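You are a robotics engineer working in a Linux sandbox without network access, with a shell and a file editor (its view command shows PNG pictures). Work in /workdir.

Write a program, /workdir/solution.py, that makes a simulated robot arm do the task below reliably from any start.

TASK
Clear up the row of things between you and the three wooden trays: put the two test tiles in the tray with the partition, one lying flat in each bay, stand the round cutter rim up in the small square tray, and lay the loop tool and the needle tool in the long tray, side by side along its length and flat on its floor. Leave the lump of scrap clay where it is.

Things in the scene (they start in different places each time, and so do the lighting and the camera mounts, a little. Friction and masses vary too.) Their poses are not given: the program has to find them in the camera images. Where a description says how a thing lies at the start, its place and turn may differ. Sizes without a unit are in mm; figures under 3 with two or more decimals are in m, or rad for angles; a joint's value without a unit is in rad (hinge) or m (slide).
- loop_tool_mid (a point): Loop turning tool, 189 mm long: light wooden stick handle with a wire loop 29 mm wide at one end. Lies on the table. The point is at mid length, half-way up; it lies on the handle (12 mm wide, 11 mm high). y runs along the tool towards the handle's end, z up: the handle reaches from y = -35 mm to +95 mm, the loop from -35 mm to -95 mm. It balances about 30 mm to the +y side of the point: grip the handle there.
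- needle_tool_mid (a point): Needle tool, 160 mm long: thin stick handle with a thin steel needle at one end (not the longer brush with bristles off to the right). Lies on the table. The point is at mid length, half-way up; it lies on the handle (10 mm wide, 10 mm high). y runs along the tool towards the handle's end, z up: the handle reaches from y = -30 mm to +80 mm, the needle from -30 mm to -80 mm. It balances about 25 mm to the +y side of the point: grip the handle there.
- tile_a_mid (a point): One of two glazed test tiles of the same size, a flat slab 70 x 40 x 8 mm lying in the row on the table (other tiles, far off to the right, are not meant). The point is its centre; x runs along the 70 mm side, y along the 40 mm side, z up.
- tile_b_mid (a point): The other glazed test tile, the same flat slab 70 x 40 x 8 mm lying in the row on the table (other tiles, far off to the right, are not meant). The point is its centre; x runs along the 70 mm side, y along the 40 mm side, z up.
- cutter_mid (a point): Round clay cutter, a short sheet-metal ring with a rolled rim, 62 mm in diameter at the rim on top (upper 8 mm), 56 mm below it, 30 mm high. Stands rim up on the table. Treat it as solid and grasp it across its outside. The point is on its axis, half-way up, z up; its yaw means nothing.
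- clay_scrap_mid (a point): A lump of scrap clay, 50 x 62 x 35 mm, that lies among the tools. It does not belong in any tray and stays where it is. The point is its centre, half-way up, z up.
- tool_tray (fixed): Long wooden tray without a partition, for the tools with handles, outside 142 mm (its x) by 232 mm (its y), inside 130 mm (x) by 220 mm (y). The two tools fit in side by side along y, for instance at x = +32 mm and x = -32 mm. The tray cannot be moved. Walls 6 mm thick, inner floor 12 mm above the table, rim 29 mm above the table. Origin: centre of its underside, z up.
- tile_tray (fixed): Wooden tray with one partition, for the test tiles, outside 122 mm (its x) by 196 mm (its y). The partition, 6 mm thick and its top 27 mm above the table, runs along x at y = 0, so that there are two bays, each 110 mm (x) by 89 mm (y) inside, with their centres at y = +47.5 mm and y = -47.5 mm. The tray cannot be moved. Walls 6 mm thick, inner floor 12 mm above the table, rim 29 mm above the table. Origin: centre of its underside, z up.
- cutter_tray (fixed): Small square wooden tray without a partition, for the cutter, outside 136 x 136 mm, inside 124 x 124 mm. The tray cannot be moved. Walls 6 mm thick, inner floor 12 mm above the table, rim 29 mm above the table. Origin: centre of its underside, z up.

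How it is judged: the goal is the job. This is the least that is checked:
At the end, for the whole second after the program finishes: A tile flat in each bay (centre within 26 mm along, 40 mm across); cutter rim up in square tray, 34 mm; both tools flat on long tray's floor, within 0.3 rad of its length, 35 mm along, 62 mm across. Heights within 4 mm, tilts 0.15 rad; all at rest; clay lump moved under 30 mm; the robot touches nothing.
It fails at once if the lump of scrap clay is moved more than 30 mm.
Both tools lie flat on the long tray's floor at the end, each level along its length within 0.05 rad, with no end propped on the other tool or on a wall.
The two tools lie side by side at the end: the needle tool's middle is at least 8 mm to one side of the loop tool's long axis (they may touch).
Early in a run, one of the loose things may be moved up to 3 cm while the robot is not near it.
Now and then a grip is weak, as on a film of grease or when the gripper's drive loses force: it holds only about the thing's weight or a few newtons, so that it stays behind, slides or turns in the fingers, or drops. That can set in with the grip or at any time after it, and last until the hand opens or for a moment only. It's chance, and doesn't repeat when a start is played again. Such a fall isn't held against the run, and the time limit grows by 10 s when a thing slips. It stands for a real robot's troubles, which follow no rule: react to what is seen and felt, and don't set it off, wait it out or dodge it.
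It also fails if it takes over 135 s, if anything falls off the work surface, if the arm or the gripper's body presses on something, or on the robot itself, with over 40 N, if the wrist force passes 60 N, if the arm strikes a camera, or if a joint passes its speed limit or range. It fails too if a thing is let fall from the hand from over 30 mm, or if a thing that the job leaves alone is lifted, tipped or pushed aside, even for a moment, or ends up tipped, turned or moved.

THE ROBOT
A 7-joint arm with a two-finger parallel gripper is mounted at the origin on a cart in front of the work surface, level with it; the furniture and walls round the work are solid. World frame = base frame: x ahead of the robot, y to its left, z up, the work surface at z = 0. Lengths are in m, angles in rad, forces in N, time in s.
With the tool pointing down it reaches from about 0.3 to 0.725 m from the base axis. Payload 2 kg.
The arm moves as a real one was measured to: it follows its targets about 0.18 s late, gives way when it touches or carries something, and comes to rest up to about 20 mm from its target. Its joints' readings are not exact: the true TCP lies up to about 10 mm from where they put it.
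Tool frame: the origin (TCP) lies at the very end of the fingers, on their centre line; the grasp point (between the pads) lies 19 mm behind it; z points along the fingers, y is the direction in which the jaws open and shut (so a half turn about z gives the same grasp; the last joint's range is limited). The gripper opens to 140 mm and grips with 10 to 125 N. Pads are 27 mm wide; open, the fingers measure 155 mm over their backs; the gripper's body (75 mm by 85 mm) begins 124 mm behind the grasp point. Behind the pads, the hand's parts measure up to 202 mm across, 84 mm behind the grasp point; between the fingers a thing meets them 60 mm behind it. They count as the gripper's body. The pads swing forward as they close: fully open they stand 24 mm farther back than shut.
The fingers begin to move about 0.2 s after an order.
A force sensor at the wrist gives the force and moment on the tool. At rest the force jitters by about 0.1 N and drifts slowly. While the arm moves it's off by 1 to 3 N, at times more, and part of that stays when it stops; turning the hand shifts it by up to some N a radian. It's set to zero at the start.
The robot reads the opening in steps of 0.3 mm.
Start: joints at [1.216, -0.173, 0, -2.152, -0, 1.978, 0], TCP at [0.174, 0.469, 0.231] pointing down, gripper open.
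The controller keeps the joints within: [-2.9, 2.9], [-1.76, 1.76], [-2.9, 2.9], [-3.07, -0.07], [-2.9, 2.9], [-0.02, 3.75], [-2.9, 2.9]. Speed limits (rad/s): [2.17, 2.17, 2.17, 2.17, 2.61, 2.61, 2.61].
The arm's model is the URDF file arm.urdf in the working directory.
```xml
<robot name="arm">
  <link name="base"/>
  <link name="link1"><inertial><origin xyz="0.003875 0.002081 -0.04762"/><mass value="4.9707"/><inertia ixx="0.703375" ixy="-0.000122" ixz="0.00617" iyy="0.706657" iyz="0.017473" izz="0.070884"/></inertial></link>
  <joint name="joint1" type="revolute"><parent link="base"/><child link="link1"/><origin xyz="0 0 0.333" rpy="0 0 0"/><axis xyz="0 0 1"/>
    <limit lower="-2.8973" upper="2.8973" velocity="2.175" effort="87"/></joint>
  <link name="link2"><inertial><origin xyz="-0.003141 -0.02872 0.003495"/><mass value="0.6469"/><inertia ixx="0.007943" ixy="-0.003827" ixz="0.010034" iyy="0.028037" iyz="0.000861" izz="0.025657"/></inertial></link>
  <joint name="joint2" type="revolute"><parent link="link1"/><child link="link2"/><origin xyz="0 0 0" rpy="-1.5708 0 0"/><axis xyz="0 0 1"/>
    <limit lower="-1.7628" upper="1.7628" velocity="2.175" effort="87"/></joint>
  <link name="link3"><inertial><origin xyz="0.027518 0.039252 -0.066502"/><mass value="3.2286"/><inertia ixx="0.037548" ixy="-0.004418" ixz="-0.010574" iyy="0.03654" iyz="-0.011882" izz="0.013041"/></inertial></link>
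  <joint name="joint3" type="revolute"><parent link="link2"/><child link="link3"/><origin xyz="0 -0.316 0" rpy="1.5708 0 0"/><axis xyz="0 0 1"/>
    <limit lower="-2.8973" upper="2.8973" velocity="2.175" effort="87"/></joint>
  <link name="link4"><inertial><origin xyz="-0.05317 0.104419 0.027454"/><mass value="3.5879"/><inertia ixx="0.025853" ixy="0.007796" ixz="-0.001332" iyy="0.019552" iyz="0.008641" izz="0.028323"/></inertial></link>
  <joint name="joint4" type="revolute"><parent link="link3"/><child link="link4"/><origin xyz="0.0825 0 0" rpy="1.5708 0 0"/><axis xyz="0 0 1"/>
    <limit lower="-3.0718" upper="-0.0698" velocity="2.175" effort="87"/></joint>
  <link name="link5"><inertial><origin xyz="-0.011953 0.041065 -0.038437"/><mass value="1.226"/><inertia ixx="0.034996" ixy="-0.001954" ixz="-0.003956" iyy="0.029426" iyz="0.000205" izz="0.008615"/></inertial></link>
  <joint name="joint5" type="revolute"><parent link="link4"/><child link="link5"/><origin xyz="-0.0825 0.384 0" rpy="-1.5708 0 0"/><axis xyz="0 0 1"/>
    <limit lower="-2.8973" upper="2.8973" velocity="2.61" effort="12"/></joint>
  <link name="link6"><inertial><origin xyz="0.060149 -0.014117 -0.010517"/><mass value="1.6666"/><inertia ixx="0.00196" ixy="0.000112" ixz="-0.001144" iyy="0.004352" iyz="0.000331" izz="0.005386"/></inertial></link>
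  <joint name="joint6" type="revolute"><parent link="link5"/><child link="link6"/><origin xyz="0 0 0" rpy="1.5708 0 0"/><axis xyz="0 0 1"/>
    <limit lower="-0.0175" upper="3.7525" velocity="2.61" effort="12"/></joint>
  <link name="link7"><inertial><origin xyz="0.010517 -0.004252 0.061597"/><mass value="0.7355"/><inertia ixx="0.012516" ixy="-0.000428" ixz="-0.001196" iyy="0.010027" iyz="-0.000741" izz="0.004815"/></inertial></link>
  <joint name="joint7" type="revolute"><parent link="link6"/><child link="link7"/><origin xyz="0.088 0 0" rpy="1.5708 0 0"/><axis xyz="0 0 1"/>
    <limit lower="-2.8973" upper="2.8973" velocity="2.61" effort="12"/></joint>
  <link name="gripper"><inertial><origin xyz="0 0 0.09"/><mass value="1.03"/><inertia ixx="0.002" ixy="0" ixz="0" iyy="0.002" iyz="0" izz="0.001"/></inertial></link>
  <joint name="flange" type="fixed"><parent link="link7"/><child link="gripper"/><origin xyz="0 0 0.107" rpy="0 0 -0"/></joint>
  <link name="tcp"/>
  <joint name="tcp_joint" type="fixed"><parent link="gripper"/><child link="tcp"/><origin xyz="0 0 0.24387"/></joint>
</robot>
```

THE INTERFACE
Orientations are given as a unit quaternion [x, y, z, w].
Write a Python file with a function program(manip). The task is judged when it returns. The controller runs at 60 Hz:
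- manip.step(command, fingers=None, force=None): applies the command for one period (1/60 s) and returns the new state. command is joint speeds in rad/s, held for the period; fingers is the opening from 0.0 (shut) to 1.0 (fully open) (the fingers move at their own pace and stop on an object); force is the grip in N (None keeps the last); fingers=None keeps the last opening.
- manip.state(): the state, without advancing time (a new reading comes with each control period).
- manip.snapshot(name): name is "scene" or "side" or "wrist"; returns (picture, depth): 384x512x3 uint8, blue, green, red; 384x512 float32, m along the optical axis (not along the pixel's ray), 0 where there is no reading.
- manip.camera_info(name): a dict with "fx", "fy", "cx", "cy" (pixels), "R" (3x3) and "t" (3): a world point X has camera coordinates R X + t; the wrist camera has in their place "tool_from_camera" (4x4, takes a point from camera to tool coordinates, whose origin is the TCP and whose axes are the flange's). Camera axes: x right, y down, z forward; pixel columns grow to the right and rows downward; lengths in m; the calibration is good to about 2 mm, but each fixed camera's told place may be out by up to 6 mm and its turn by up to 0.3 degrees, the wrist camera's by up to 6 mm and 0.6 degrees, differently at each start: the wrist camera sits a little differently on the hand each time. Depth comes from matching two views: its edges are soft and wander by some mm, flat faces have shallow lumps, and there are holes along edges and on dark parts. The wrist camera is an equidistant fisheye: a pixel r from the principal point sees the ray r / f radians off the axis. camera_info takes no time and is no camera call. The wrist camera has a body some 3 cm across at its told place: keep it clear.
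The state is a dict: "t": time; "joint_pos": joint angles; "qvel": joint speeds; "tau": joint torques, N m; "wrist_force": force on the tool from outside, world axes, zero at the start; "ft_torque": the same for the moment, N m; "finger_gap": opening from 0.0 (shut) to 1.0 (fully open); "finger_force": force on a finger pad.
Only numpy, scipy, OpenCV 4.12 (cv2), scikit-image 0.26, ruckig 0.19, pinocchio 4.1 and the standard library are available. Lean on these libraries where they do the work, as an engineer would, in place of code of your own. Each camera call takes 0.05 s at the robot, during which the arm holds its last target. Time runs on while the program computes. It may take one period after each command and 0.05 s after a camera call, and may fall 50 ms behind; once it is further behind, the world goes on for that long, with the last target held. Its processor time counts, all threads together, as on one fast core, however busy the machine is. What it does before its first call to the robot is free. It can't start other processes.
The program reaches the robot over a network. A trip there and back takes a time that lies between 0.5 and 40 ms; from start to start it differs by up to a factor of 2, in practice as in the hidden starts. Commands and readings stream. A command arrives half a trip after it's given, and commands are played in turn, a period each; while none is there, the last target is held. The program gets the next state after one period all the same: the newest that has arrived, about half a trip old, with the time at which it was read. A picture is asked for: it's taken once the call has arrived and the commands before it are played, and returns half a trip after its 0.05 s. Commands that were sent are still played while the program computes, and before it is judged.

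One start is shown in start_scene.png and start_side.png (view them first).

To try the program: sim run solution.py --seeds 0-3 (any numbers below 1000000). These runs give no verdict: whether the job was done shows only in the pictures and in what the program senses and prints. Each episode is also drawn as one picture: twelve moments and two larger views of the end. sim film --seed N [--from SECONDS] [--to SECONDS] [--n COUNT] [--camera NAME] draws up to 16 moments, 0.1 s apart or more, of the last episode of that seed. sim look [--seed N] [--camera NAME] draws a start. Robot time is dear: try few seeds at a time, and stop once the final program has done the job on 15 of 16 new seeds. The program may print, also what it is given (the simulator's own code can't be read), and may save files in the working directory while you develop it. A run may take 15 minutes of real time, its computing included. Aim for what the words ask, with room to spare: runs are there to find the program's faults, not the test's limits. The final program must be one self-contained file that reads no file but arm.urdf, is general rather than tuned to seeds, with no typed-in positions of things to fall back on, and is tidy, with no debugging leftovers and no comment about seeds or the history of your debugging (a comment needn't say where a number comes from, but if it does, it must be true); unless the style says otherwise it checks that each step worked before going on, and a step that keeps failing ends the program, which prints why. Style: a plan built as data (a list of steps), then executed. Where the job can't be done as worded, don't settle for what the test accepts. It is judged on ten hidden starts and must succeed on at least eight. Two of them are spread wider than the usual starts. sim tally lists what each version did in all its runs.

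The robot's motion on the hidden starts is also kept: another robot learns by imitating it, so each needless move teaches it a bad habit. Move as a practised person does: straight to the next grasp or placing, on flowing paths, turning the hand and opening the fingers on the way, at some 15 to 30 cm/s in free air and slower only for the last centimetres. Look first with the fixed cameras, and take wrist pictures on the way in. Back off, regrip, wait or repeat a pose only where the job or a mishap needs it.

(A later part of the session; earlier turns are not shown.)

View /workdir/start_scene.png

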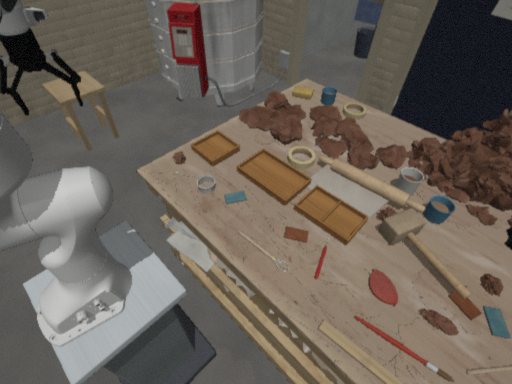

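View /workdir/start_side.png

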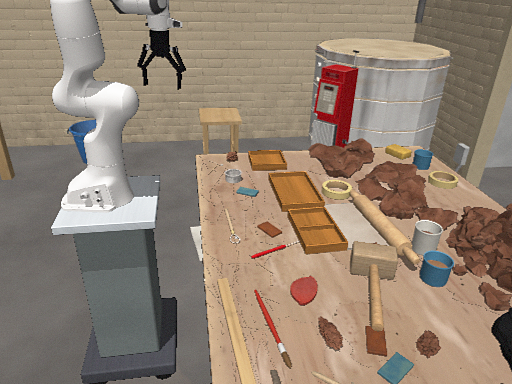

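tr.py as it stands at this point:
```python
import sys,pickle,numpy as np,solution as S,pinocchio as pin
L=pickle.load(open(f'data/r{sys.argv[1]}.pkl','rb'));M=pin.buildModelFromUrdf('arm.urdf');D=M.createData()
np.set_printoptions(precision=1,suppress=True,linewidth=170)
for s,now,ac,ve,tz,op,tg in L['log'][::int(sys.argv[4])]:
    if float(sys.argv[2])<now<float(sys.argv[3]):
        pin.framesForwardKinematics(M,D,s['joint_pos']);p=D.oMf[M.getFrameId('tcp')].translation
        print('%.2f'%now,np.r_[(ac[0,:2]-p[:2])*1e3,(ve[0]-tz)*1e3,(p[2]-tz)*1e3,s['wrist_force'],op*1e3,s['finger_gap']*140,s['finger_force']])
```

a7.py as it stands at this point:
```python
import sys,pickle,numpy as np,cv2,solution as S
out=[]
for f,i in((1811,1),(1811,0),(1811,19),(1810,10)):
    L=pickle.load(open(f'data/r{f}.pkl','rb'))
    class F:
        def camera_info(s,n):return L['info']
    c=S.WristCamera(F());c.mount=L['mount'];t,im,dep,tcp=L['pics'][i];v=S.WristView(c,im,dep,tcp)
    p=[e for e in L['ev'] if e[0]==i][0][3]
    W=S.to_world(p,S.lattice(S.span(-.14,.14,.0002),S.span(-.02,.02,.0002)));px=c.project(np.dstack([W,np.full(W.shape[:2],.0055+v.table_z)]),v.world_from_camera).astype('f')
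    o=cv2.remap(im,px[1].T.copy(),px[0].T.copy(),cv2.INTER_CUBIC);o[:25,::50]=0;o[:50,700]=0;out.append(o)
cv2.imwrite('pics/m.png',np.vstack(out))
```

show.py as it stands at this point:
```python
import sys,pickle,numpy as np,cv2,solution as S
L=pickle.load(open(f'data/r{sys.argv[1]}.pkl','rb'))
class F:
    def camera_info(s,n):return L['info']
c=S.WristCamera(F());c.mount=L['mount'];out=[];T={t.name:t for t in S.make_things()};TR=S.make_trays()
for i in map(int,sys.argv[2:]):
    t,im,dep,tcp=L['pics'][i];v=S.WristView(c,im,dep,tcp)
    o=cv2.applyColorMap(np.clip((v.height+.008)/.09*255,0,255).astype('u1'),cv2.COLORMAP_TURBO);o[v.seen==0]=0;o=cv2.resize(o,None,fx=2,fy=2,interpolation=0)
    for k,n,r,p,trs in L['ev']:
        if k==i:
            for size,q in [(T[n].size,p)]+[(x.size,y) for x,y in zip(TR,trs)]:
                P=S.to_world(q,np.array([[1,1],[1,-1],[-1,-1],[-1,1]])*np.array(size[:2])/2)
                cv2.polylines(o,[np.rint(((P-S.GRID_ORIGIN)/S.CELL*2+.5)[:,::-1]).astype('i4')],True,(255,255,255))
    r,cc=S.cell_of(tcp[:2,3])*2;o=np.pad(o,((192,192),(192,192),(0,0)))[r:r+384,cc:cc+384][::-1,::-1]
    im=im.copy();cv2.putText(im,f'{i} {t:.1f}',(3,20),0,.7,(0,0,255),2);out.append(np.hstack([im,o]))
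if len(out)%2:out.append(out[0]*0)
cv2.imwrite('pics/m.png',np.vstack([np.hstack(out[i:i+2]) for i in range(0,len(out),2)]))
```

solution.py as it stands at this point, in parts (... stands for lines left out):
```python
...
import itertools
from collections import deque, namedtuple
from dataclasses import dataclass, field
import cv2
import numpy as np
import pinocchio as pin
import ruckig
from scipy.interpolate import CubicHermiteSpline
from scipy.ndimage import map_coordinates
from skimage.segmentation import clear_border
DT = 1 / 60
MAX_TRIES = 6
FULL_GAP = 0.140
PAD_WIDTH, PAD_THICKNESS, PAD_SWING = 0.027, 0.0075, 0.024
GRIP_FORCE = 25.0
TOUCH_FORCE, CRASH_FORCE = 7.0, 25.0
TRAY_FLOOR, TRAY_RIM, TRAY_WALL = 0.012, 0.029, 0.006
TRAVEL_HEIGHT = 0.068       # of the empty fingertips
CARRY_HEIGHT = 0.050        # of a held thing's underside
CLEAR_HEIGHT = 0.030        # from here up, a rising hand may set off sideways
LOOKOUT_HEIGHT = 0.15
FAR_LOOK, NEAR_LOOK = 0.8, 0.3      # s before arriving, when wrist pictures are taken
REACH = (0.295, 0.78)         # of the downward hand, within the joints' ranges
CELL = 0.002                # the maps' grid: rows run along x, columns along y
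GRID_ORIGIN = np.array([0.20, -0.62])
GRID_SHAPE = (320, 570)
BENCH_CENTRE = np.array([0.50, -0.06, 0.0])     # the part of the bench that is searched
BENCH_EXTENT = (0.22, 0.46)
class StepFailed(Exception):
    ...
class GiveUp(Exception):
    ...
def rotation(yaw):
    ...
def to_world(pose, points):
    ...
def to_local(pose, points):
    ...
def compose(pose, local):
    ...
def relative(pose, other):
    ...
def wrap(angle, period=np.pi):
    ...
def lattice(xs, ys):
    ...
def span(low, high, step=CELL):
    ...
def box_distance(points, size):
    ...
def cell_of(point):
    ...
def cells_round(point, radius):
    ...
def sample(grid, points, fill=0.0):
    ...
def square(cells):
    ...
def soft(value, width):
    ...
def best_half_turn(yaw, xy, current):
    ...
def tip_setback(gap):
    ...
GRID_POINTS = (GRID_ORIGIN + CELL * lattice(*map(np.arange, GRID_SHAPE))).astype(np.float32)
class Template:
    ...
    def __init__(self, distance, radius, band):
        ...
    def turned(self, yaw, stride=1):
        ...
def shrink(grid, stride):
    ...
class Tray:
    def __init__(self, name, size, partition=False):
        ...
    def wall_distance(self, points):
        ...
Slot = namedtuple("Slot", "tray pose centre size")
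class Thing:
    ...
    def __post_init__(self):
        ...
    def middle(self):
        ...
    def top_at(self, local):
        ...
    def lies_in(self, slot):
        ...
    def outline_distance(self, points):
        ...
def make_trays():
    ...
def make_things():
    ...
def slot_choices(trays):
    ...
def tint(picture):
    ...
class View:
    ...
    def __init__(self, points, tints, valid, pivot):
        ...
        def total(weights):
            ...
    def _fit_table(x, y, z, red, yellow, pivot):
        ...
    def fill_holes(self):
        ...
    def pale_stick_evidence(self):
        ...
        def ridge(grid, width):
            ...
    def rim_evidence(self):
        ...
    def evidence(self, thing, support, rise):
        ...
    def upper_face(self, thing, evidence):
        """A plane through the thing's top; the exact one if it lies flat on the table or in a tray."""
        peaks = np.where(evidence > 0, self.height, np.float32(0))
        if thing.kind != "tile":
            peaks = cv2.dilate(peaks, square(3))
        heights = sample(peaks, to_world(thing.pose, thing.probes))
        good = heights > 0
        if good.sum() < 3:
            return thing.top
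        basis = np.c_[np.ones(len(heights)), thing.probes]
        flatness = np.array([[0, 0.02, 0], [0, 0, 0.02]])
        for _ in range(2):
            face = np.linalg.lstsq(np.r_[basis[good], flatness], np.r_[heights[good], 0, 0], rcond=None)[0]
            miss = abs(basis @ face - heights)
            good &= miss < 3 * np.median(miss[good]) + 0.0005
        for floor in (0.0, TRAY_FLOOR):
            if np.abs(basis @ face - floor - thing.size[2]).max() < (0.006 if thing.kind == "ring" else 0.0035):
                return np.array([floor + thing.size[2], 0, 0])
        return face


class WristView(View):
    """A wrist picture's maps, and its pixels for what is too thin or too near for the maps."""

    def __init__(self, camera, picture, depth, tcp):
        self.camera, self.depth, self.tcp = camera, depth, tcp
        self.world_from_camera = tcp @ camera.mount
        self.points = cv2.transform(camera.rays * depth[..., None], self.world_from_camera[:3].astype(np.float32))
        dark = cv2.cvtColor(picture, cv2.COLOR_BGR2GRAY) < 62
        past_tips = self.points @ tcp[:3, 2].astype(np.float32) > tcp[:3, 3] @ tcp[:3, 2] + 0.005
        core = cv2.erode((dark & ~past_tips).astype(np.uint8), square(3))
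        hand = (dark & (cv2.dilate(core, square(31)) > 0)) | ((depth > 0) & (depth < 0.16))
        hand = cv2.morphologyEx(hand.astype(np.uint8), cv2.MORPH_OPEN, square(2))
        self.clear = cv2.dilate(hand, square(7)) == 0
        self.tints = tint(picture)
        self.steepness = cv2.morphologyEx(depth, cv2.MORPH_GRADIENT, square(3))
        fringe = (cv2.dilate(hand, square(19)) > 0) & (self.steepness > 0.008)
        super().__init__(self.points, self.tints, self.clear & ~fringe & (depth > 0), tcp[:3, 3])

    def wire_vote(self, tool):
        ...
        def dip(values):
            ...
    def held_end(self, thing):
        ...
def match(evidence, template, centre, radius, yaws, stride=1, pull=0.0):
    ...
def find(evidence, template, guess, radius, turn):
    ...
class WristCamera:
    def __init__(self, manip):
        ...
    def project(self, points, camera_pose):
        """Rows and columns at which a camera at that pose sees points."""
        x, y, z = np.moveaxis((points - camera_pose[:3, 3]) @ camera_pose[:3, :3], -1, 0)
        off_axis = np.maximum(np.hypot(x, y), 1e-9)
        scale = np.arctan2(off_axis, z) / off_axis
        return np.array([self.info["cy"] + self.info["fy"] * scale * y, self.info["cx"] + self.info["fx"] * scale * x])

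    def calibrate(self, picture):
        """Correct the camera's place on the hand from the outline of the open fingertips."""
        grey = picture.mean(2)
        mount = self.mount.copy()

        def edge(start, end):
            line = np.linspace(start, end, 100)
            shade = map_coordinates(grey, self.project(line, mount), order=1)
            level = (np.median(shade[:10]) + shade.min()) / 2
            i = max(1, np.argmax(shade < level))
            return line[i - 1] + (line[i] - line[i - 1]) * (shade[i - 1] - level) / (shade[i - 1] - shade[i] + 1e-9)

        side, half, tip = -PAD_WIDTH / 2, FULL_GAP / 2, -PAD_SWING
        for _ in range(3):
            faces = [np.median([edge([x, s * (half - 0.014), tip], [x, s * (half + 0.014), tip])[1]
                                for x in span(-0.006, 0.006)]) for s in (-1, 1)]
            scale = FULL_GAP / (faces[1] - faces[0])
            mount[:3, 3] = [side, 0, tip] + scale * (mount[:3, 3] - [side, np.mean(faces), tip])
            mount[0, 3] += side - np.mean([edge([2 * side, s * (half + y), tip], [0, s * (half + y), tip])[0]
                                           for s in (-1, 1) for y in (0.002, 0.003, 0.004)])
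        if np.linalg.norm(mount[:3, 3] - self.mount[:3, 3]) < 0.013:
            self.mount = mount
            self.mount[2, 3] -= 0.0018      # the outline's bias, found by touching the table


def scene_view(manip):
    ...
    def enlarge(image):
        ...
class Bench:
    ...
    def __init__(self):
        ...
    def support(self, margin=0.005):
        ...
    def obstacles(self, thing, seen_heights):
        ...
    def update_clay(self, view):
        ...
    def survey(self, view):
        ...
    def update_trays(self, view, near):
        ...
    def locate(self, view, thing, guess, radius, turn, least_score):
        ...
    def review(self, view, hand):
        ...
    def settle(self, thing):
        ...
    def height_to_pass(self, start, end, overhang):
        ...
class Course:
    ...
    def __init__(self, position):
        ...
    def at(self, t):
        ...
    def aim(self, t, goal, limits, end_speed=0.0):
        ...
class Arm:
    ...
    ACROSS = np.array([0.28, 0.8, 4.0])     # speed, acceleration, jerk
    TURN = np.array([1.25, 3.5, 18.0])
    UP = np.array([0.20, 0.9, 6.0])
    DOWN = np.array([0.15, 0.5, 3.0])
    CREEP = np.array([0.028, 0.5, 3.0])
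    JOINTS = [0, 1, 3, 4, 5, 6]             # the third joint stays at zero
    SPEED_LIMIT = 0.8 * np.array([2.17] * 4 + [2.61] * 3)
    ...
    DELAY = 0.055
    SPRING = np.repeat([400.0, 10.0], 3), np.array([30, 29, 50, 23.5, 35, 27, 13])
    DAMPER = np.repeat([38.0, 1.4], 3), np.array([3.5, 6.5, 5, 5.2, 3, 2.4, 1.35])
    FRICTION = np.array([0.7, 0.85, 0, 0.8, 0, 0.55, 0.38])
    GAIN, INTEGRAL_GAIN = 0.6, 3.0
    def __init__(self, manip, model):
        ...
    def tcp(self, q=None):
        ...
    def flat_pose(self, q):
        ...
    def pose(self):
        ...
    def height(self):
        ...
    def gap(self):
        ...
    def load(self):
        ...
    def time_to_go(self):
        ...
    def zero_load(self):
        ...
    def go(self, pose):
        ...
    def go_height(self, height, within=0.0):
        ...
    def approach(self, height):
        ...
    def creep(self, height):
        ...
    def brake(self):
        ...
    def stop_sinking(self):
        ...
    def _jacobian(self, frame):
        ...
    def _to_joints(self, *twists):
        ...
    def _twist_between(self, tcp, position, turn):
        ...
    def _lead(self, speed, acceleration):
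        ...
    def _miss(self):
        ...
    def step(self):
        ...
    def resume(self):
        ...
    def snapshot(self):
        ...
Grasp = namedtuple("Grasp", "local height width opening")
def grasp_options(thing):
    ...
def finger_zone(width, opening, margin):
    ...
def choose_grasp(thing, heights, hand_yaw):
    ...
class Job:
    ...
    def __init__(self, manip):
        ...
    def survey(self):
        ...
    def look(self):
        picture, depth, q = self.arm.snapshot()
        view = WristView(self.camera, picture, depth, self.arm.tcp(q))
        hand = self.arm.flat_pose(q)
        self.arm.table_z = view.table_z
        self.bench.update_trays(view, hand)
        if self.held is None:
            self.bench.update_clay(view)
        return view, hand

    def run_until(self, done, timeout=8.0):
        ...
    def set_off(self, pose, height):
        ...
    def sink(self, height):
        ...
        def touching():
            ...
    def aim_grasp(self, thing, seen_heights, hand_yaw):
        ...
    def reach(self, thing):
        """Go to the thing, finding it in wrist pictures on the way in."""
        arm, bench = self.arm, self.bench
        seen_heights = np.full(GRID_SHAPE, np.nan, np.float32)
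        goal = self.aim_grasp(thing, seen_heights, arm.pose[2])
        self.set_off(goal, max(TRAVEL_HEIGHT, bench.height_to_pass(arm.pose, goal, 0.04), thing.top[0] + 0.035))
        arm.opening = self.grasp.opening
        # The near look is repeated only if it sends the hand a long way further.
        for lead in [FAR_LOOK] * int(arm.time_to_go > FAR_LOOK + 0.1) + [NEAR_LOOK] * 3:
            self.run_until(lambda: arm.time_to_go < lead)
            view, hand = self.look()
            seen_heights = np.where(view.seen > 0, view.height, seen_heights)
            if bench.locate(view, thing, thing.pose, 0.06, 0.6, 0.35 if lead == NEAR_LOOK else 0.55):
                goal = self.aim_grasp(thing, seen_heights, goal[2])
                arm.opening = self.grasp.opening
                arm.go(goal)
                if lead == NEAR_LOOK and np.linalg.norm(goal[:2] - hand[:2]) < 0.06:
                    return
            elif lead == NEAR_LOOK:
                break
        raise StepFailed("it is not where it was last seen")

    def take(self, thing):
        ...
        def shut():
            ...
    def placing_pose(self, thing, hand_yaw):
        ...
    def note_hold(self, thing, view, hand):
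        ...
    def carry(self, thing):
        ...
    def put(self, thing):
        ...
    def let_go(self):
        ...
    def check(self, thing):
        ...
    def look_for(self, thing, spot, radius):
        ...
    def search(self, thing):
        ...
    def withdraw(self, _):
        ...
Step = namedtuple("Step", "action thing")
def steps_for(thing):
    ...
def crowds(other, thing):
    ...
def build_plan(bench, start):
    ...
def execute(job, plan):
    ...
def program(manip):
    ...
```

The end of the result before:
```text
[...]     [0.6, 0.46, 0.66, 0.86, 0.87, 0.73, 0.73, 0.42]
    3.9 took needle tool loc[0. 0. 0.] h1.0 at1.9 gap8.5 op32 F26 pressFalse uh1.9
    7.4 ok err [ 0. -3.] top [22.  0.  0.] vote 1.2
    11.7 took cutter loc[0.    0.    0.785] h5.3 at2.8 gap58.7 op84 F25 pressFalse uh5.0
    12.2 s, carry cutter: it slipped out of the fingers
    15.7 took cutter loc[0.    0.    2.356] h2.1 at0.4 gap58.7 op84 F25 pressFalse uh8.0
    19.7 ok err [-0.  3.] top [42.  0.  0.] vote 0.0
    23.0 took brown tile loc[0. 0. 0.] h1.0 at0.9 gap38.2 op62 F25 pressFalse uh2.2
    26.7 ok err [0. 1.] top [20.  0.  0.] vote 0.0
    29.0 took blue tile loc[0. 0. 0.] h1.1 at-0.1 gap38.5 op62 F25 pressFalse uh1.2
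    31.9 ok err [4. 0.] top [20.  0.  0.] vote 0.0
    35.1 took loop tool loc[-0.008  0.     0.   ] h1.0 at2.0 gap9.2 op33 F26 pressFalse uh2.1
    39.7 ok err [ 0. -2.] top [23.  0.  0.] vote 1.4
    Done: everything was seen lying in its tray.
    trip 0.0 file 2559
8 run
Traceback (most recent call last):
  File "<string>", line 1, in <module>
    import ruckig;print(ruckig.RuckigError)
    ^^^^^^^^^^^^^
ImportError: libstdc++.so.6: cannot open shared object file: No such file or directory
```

```bash
cd /workdir; python -c "import solution as S;print(S.ruckig.RuckigError)"; python show.py 2502 15 16 24 25 9 8; cp pics/m.png pics/w.png; python show.py 2501 14 15 16 17; cp pics/m.png pics/a.png; python show.py 2559 5 6 7 8;  python -c "
import cv2,numpy as np;cv2.imwrite('pics/m.png',np.vstack([cv2.imread('pics/a.png'),cv2.imread('pics/m.png')]))
import pickle
L=pickle.load(open('data/r2502.pkl','rb'));t,im,d,_=L['pics'][16];np.set_printoptions(linewidth=250)
g=cv2.cvtColor(im,6);print(g[198:224:2,244:270]);print((d[198:224:2,244:270]*1000).astype(int))"
```

View /workdir/pics/w.png

View /workdir/pics/m.png

```text
<class 'ruckig.RuckigError'>
[[215 214 214 215 212 191 147 128 134 137 138 135 133 125 112 107 129 156 191 190 189 196 199 199 198 199]
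 [215 214 215 215 207 179 139 131 135 138 139 133 129 120 110 117 147 183 188 191 202 205 203 204 202 201]
 [212 213 213 215 207 176 139 132 135 137 138 133 124 117 112 138 180 186 189 201 205 206 208 210 209 210]
 [205 209 214 214 203 162 132 135 139 139 136 130 124 110 107 122 147 182 196 203 205 208 209 210 216 216]
 [207 213 215 214 200 156 131 134 135 127 112 104  99  90  88 100 123 144 160 190 202 206 208 208 212 213]
 [212 214 217 213 199 150 130 133 131  94  72  69  69  72  71  71  68  75 103 152 179 186 189 188 191 203]
 [213 215 214 211 192 147 133 133 127  95  72  68  69  67  69  68  68  72  87 137 180 189 183 179 186 202]
 [214 215 216 207 178 141 131 133 120  89  70  68  68  69  67  69  71  73  91 148 197 203 191 189 198 208]
 [215 216 213 207 174 137 132 134 116  83  71  66  66  64  68  70  68  68  82 137 199 212 208 208 212 214]
 [215 214 212 200 154 129 130 131 107  77  68  69  68  69  69  66  69  67  81 134 199 212 215 215 216 217]
 [214 215 212 200 150 127 131 130 103  72  67  66  68  67  64  67  67  66  76 129 199 215 215 217 216 217]
 [216 213 208 181 139 125 132 127  93  73  67  68  65  68  66  67  66  65  76 126 196 214 216 212 213 215]
 [214 214 199 162 130 127 134 125  94  67  66  66  64  66  66  67  65  66  68 111 176 206 209 204 206 210]]
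[[298 298 299 298 296 293 291 290 289 290 288 289 288 289 292 294 296 298 299 299 299 299 298 299 297 298]
 [298 299 299 298 297 293 291 290 291 290 289 289 289 290 294 295 298 300 299 299 298 298 299 299 299 300]
 [300 299 299 298 298 294 293 291 290 290 289 289 290 291 295 298 299 300 300 299 299 299 300 299 299 298]
 [299 298 300 298 298 294 293 291 289 290 291 290 290 293 296 300 299 300 300 300 299 300 299 300 299 299]
 [300 300 300 300 297 292 291 286 278   0   0   0   0   0   0   0   0   0 285 296 298 300 300 301 300 300]
 [301 302 300 300 296 293 287   0   0 231 230 227 228 227 227 226 228 237 257 282 299 301 302 301 301 300]
 [301 301 301 301 296 293 287   0   0 220 217 218 218 218 218 219 223 235 259 280 296 300 301 302 301 301]
 [300 303 300 301 299 295 288   0   0 215 213 212 213 214 213 215 219 227 245   0 289 300 302 302 301 302]
 [301 300 301 300 298 294 290 274   0 213 206 208 207 208 209 209 211 218 231   0 286 298 301 302 303 301]
 [302 300 303 301 300 295 291 276   0 210 204 203 202 204 204 205 207 210 226 251 280 298 302 302 301 302]
 [301 303 302 302 300 296 292 270 227 203 200 199 198 199 200 200 200 206 217 242   0 294 301 303 301 304]
 [303 302 303 301 301 296 293   0   0 201 195 195 195 195 195 196 196 200   0   0   0   0 299 301 303 302]
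 [303 303 301 301 298 295 291   0   0 195 190 190 190 191 191 193 191 193   0   0   0   0 297 303 303 303]]
```

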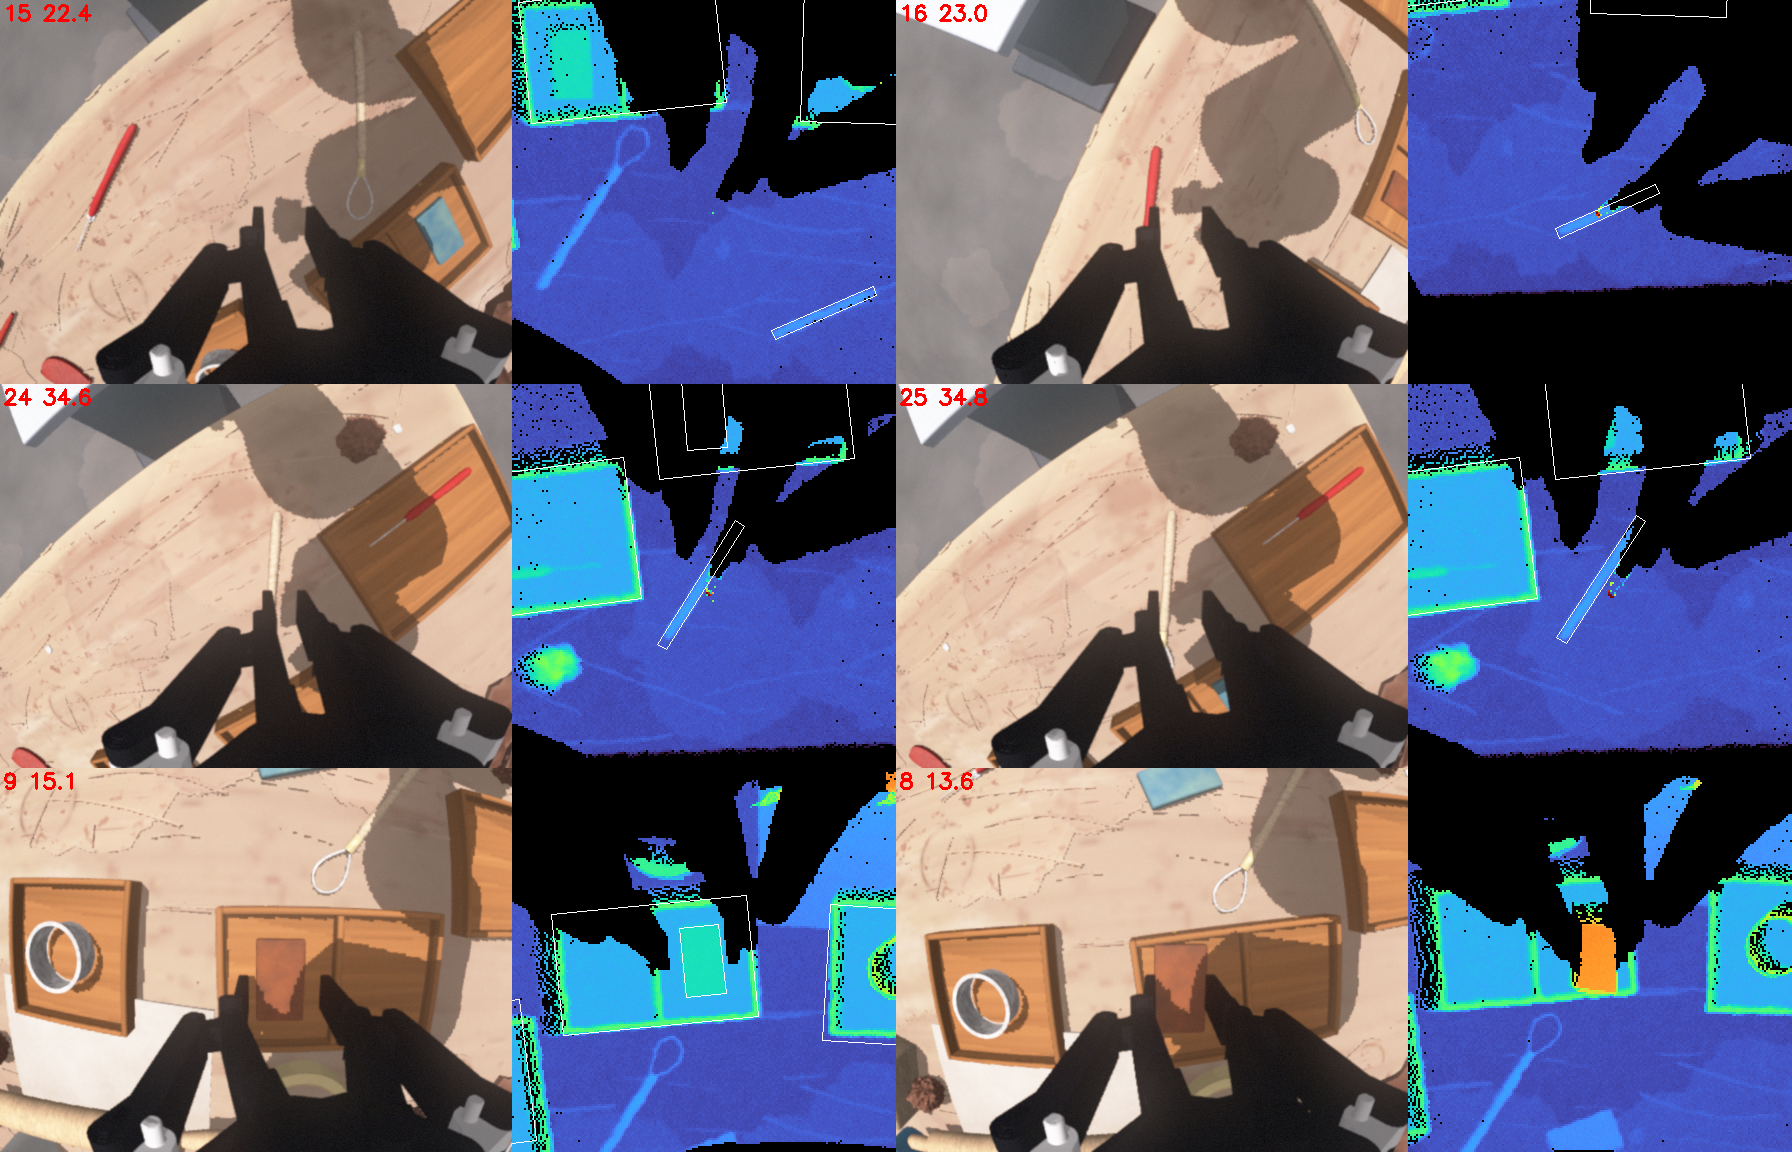

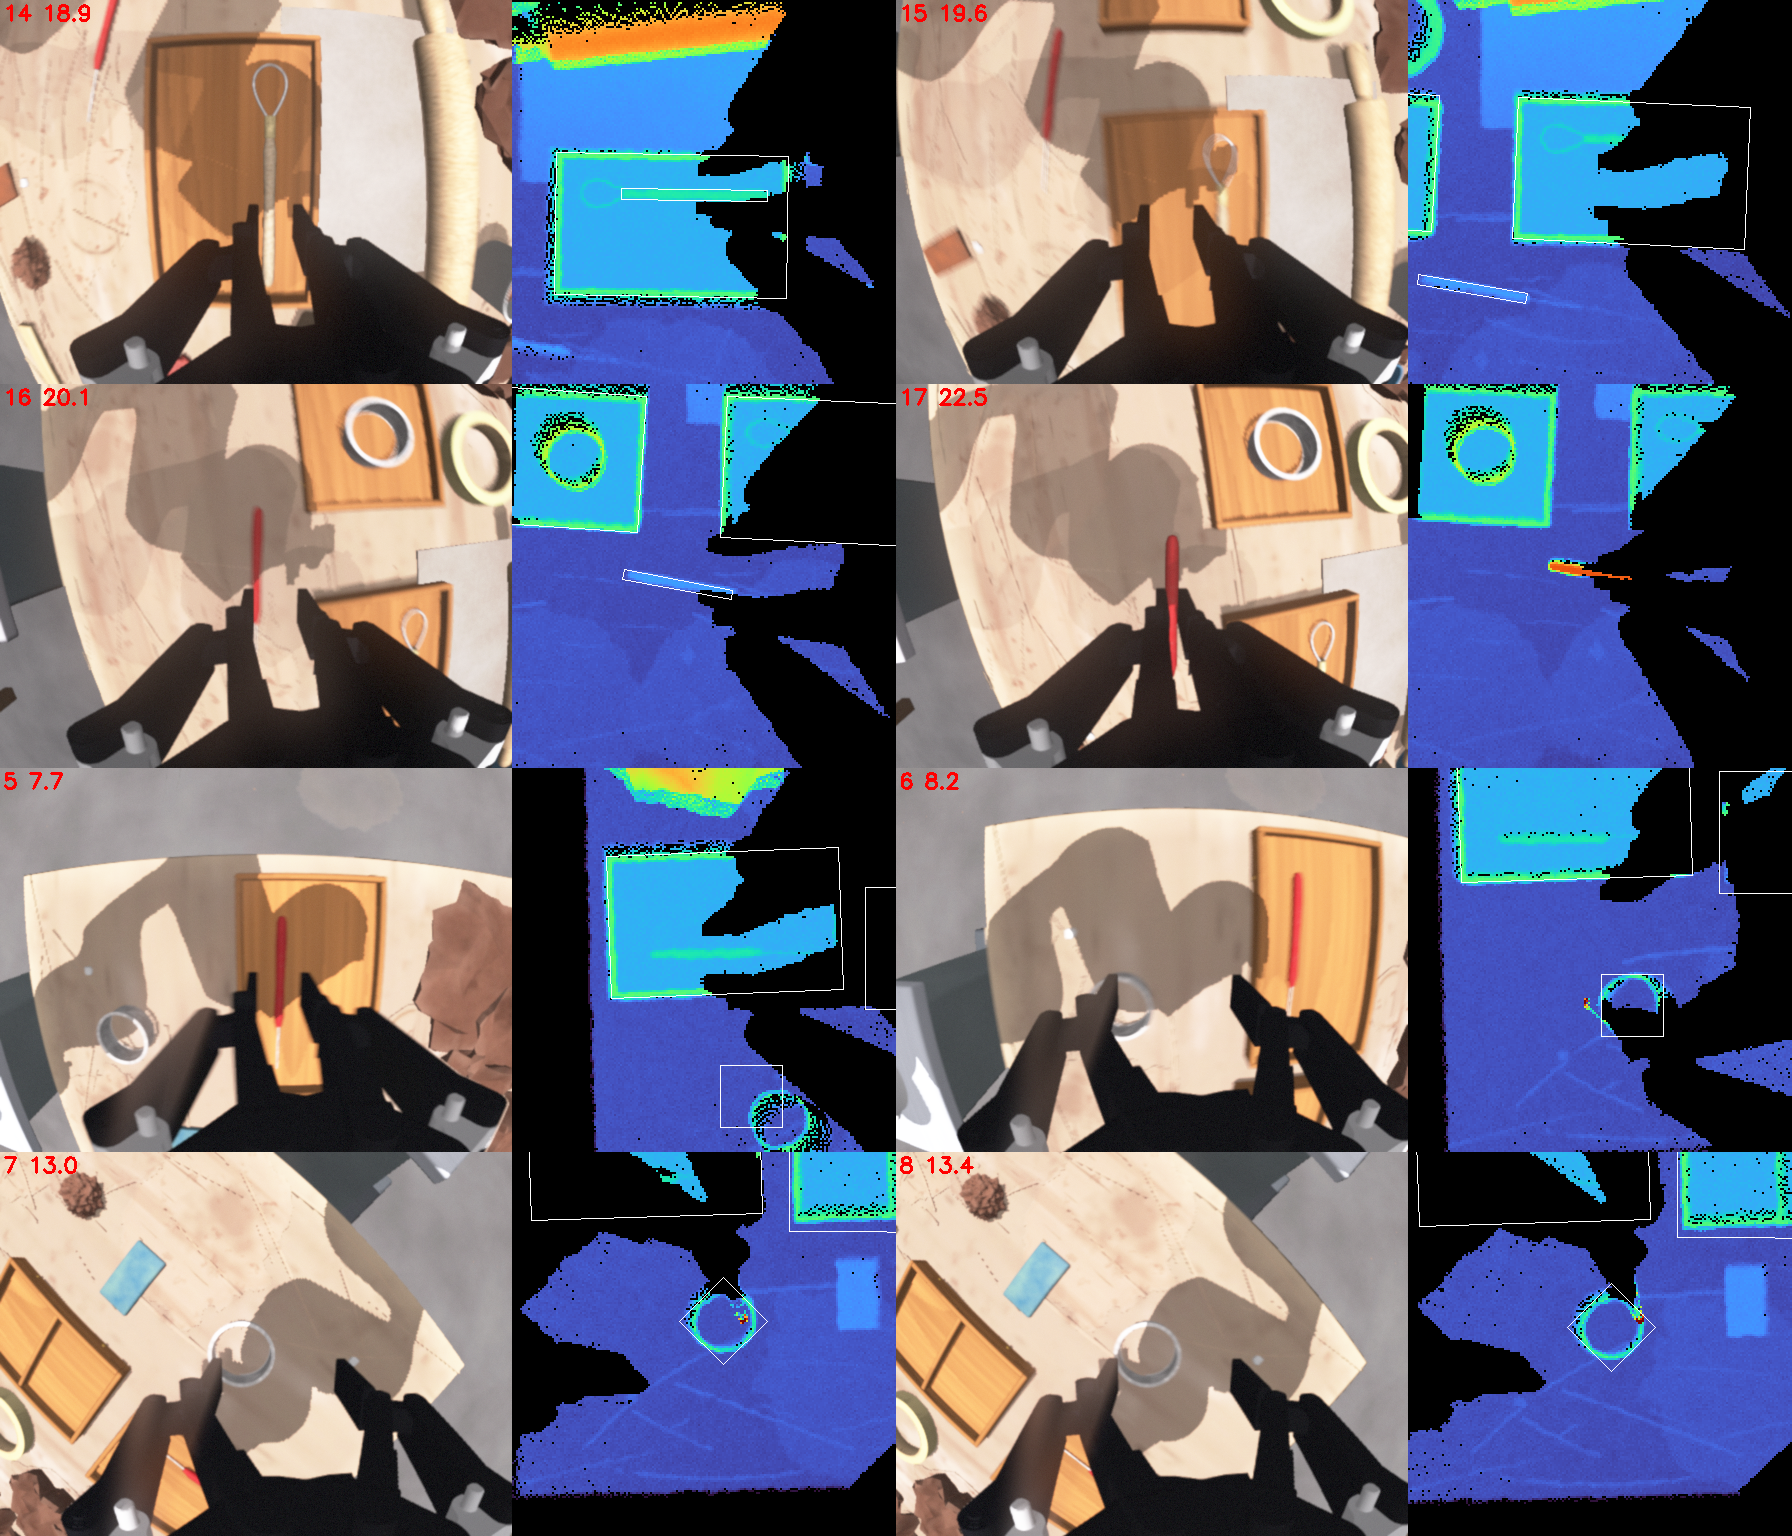

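```bash
cd /workdir; python tr.py 2502 11.4 14.9 6 | cut -c1-80; python - <<'E'
exec(open('ed.py').read())
between("        dark = cv2.cvtColor","        self.clear = cv2","""        dark = cv2.cvtColor(picture, cv2.COLOR_BGR2GRAY) < 70
        links = np.where(depth > 0, depth < 0.18, dark).astype(np.uint8)
        hand = cv2.morphologyEx(links, cv2.MORPH_OPEN, square(3)) | camera.pad_mask(gaps)
""")
rep("def __init__(self, camera, picture, depth, tcp):","def __init__(self, camera, picture, depth, tcp, gaps):")
rep("    def calibrate(self, picture):",'''    def pad_mask(self, gaps):
        """The pixels that the pads cover as they move between the given openings."""
        mask = np.zeros(self.rays.shape[:2], np.uint8)
        for side in (-1, 1):
            corners = np.array([(x * PAD_WIDTH / 2, side * (gap / 2 + y), z - tip_setback(gap)) for gap in gaps
                                for x in (-1, 1) for y in (0, PAD_THICKNESS) for z in (0.002, -0.03, -0.06)])
            pixels = np.rint(self.project(corners, self.mount)[::-1].T).astype(np.int32, order="C")
            cv2.fillConvexPoly(mask, cv2.convexHull(pixels), 1)
        return mask

    def calibrate(self, picture):''')
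rep("""        picture, depth, q = self.arm.snapshot()
        view = WristView(self.camera, picture, depth, self.arm.tcp(q))""","""        gap = self.arm.gap
        picture, depth, q = self.arm.snapshot()
        view = WristView(self.camera, picture, depth, self.arm.tcp(q), (gap, self.arm.gap))""")
between("        for floor in (0.0, TRAY_FLOOR):","        return face",'''        for floor in (0.0, TRAY_FLOOR):
            above = basis @ face - floor - thing.size[2]
            if thing.kind == "ring":        # its thin rim reads too low
                flat = -0.009 < above.mean() < 0.003 and np.ptp(above) < 0.012
            else:
                flat = abs(above).max() < 0.0035
            if flat:
                return np.array([floor + thing.size[2], 0, 0])
''')
rep("0.35 if lead == NEAR_LOOK else 0.55","0.3 if lead == NEAR_LOOK else 0.45")
save()
E
cat > lg.py <<'E'
import pickle,numpy as np,solution as S
def load(f):
    L=pickle.load(open(f'data/r{f}.pkl','rb'))
    class F:
        def camera_info(s,n):return L['info']
    c=S.WristCamera(F());c.mount=L['mount'];T=np.array([l[1] for l in L['log']])
    def view(i):
        t,im,dep,tcp=L['pics'][i];k=np.searchsorted(T,t+1e-6)-1;g=[L['log'][min(j,len(T)-1)][0]['finger_gap']*.14 for j in(k,k+1)]
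        return S.WristView(c,im,dep,tcp,g)
    return L,view
E
sed -i 's/v=S.WristView(c,im,dep,tcp)/v=view(i)/; 2a import lg;_,view=lg.load(sys.argv[1])' show.py
python - <<'E'
import lg,numpy as np,solution as S
for f in (2329,2502,2559,2153,2501):
    L,view=lg.load(f);R=[]
    for i,n,r,p,trs in L['ev']:
        v=view(i);R.append(int(((v.height>.047)&(np.linalg.norm(S.GRID_POINTS-v.tcp[:2,3],axis=-1)<.07)).sum()))
    print(f,R)
E
python show.py 2502 16 24 25 9 8 17
```

View /workdir/pics/m.png

```text
11.42 [ 0.1 -0.4 -1.   0.6 -0.1  0.4 -0.2  0.  44.   0. ]
11.52 [-0.5  0.2 -1.   1.3 -1.   0.2 -0.3  0.  38.5 25.5]
11.62 [-0.3  0.  -0.5  0.8  0.4  0.1  2.8  0.  38.5 25.8]
11.72 [-0.5  0.1  5.1  1.1 -0.   0.3 -0.8  0.  38.5 25.5]
11.82 [-1.3  1.  18.2  5.3  0.7  0.  -2.3  0.  38.5 25.5]
11.92 [-1.5  1.1 34.2 17.5 -0.1  1.1 -1.6  0.  38.5 25.5]
12.02 [-1.5  1.2 47.  34.9 -0.7 -0.1  0.8  0.  38.5 25.5]
12.12 [-1.1  2.2 52.1 49.8 -0.2  0.3  1.7  0.  38.5 25.5]
12.22 [ 0.9  5.8 52.6 55.8  0.  -1.   0.8  0.  38.5 25.5]
12.32 [ 4.6  9.  52.6 54.9 -0.6 -0.7  0.1  0.  38.5 25.5]
12.42 [ 7.3 11.8 52.6 51.9 -1.  -0.9 -1.5  0.  38.5 25.5]
12.52 [ 8.5 13.4 52.6 49.9  1.  -1.7 -0.1  0.  38.5 25.5]
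12.62 [ 8.6 13.3 52.6 50.1 -1.1  0.6  0.6  0.  38.5 25.5]
12.72 [ 8.7 13.1 52.6 51.8  1.   0.6 -1.2  0.  38.5 25.5]
12.82 [ 9.  13.4 52.6 53.2  1.4  0.3 -0.2  0.  38.5 25.5]
12.92 [ 9.5 13.5 52.6 53.3 -0.4  0.6 -0.5  0.  38.5 25.5]
13.02 [10.4 13.1 52.6 53.2 -1.6  1.6 -1.6  0.  38.5 25.5]
13.12 [10.  13.  52.6 53.  -0.3  0.6  0.7  0.  39.9  3.2]
13.27 [ 8.4 14.1 52.9 53.1  1.1  0.6 -0.6  0.  37.5 30.1]
13.37 [10.  17.3 52.9 52.6 -0.8 -0.2 -1.5  0.  37.5 30.1]
13.47 [ 9.9 16.4 52.9 52.9  0.2 -2.3 -0.9  0.  37.5 30.1]
13.57 [ 7.5  9.9 52.9 53.4  1.1  0.2 -1.1  0.  37.5 30.1]
13.72 [ 2.1  0.5 53.  53.4  0.9  0.7  0.   0.  37.5 30.1]
13.82 [ 0.2 -0.5 52.9 52.5  0.7  1.6 -0.9  0.  37.5 30.1]
13.92 [ 0.7  0.8 51.3 51.6  0.4  0.1 -0.5  0.  37.5 30.1]
14.02 [ 1.7  1.5 45.6 49.4 -0.1  0.3  0.1  0.  37.5 30.1]
14.12 [ 2.4  2.  36.9 43.7 -0.1 -0.1 -0.6  0.  37.5 30.1]
14.22 [ 1.6  1.4 28.2 35.4  0.8  1.2 -0.7  0.  37.5 30.1]
14.32 [ 0.2  1.4 22.2 26.6  0.   0.3 -1.7  0.  37.5 30.1]
14.42 [-0.   1.4 19.  20.1  0.4  0.3 -0.8  0.  37.5 30.1]
14.52 [-0.2  1.4 18.1 18.4 -1.1 -0.2  4.2 53.5 37.5 30.5]
14.62 [-0.3  1.4 18.1 18.6 -1.  -0.1  3.  53.5 37.5 30.4]
14.72 [-0.3  1.3 18.1 18.6  0.3 -0.1 -0.  53.5 43.3  0. ]
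14.82 [-0.3  1.1 18.6 18.5  0.   0.2 -0.2 53.5 53.5  0. ]
2329 [0, 0, 0, 0, 0, 0, 0, 0, 0, 0, 0, 0, 0, 0, 0, 0, 0, 0, 0, 0, 0, 0, 0, 0, 0, 0, 0, 0, 0]
2502 [0, 0, 0, 0, 0, 0, 0, 0, 0, 0, 0, 0, 0, 0, 0, 0, 0, 0, 0, 0, 0]
2559 [0, 0, 0, 0, 0, 0, 0, 0, 0, 0, 0, 0, 0, 0, 0, 0, 0]
2153 [0, 0, 0, 0, 0, 0, 0, 0, 0, 0, 0, 25, 39, 39, 101, 0, 0, 0, 0, 0, 0, 0, 0, 0, 0, 0, 0, 0, 0, 0, 0, 0, 0]
2501 [0, 0, 0, 0, 0, 0, 0, 0, 0, 0, 0, 0, 0, 0, 0]
```

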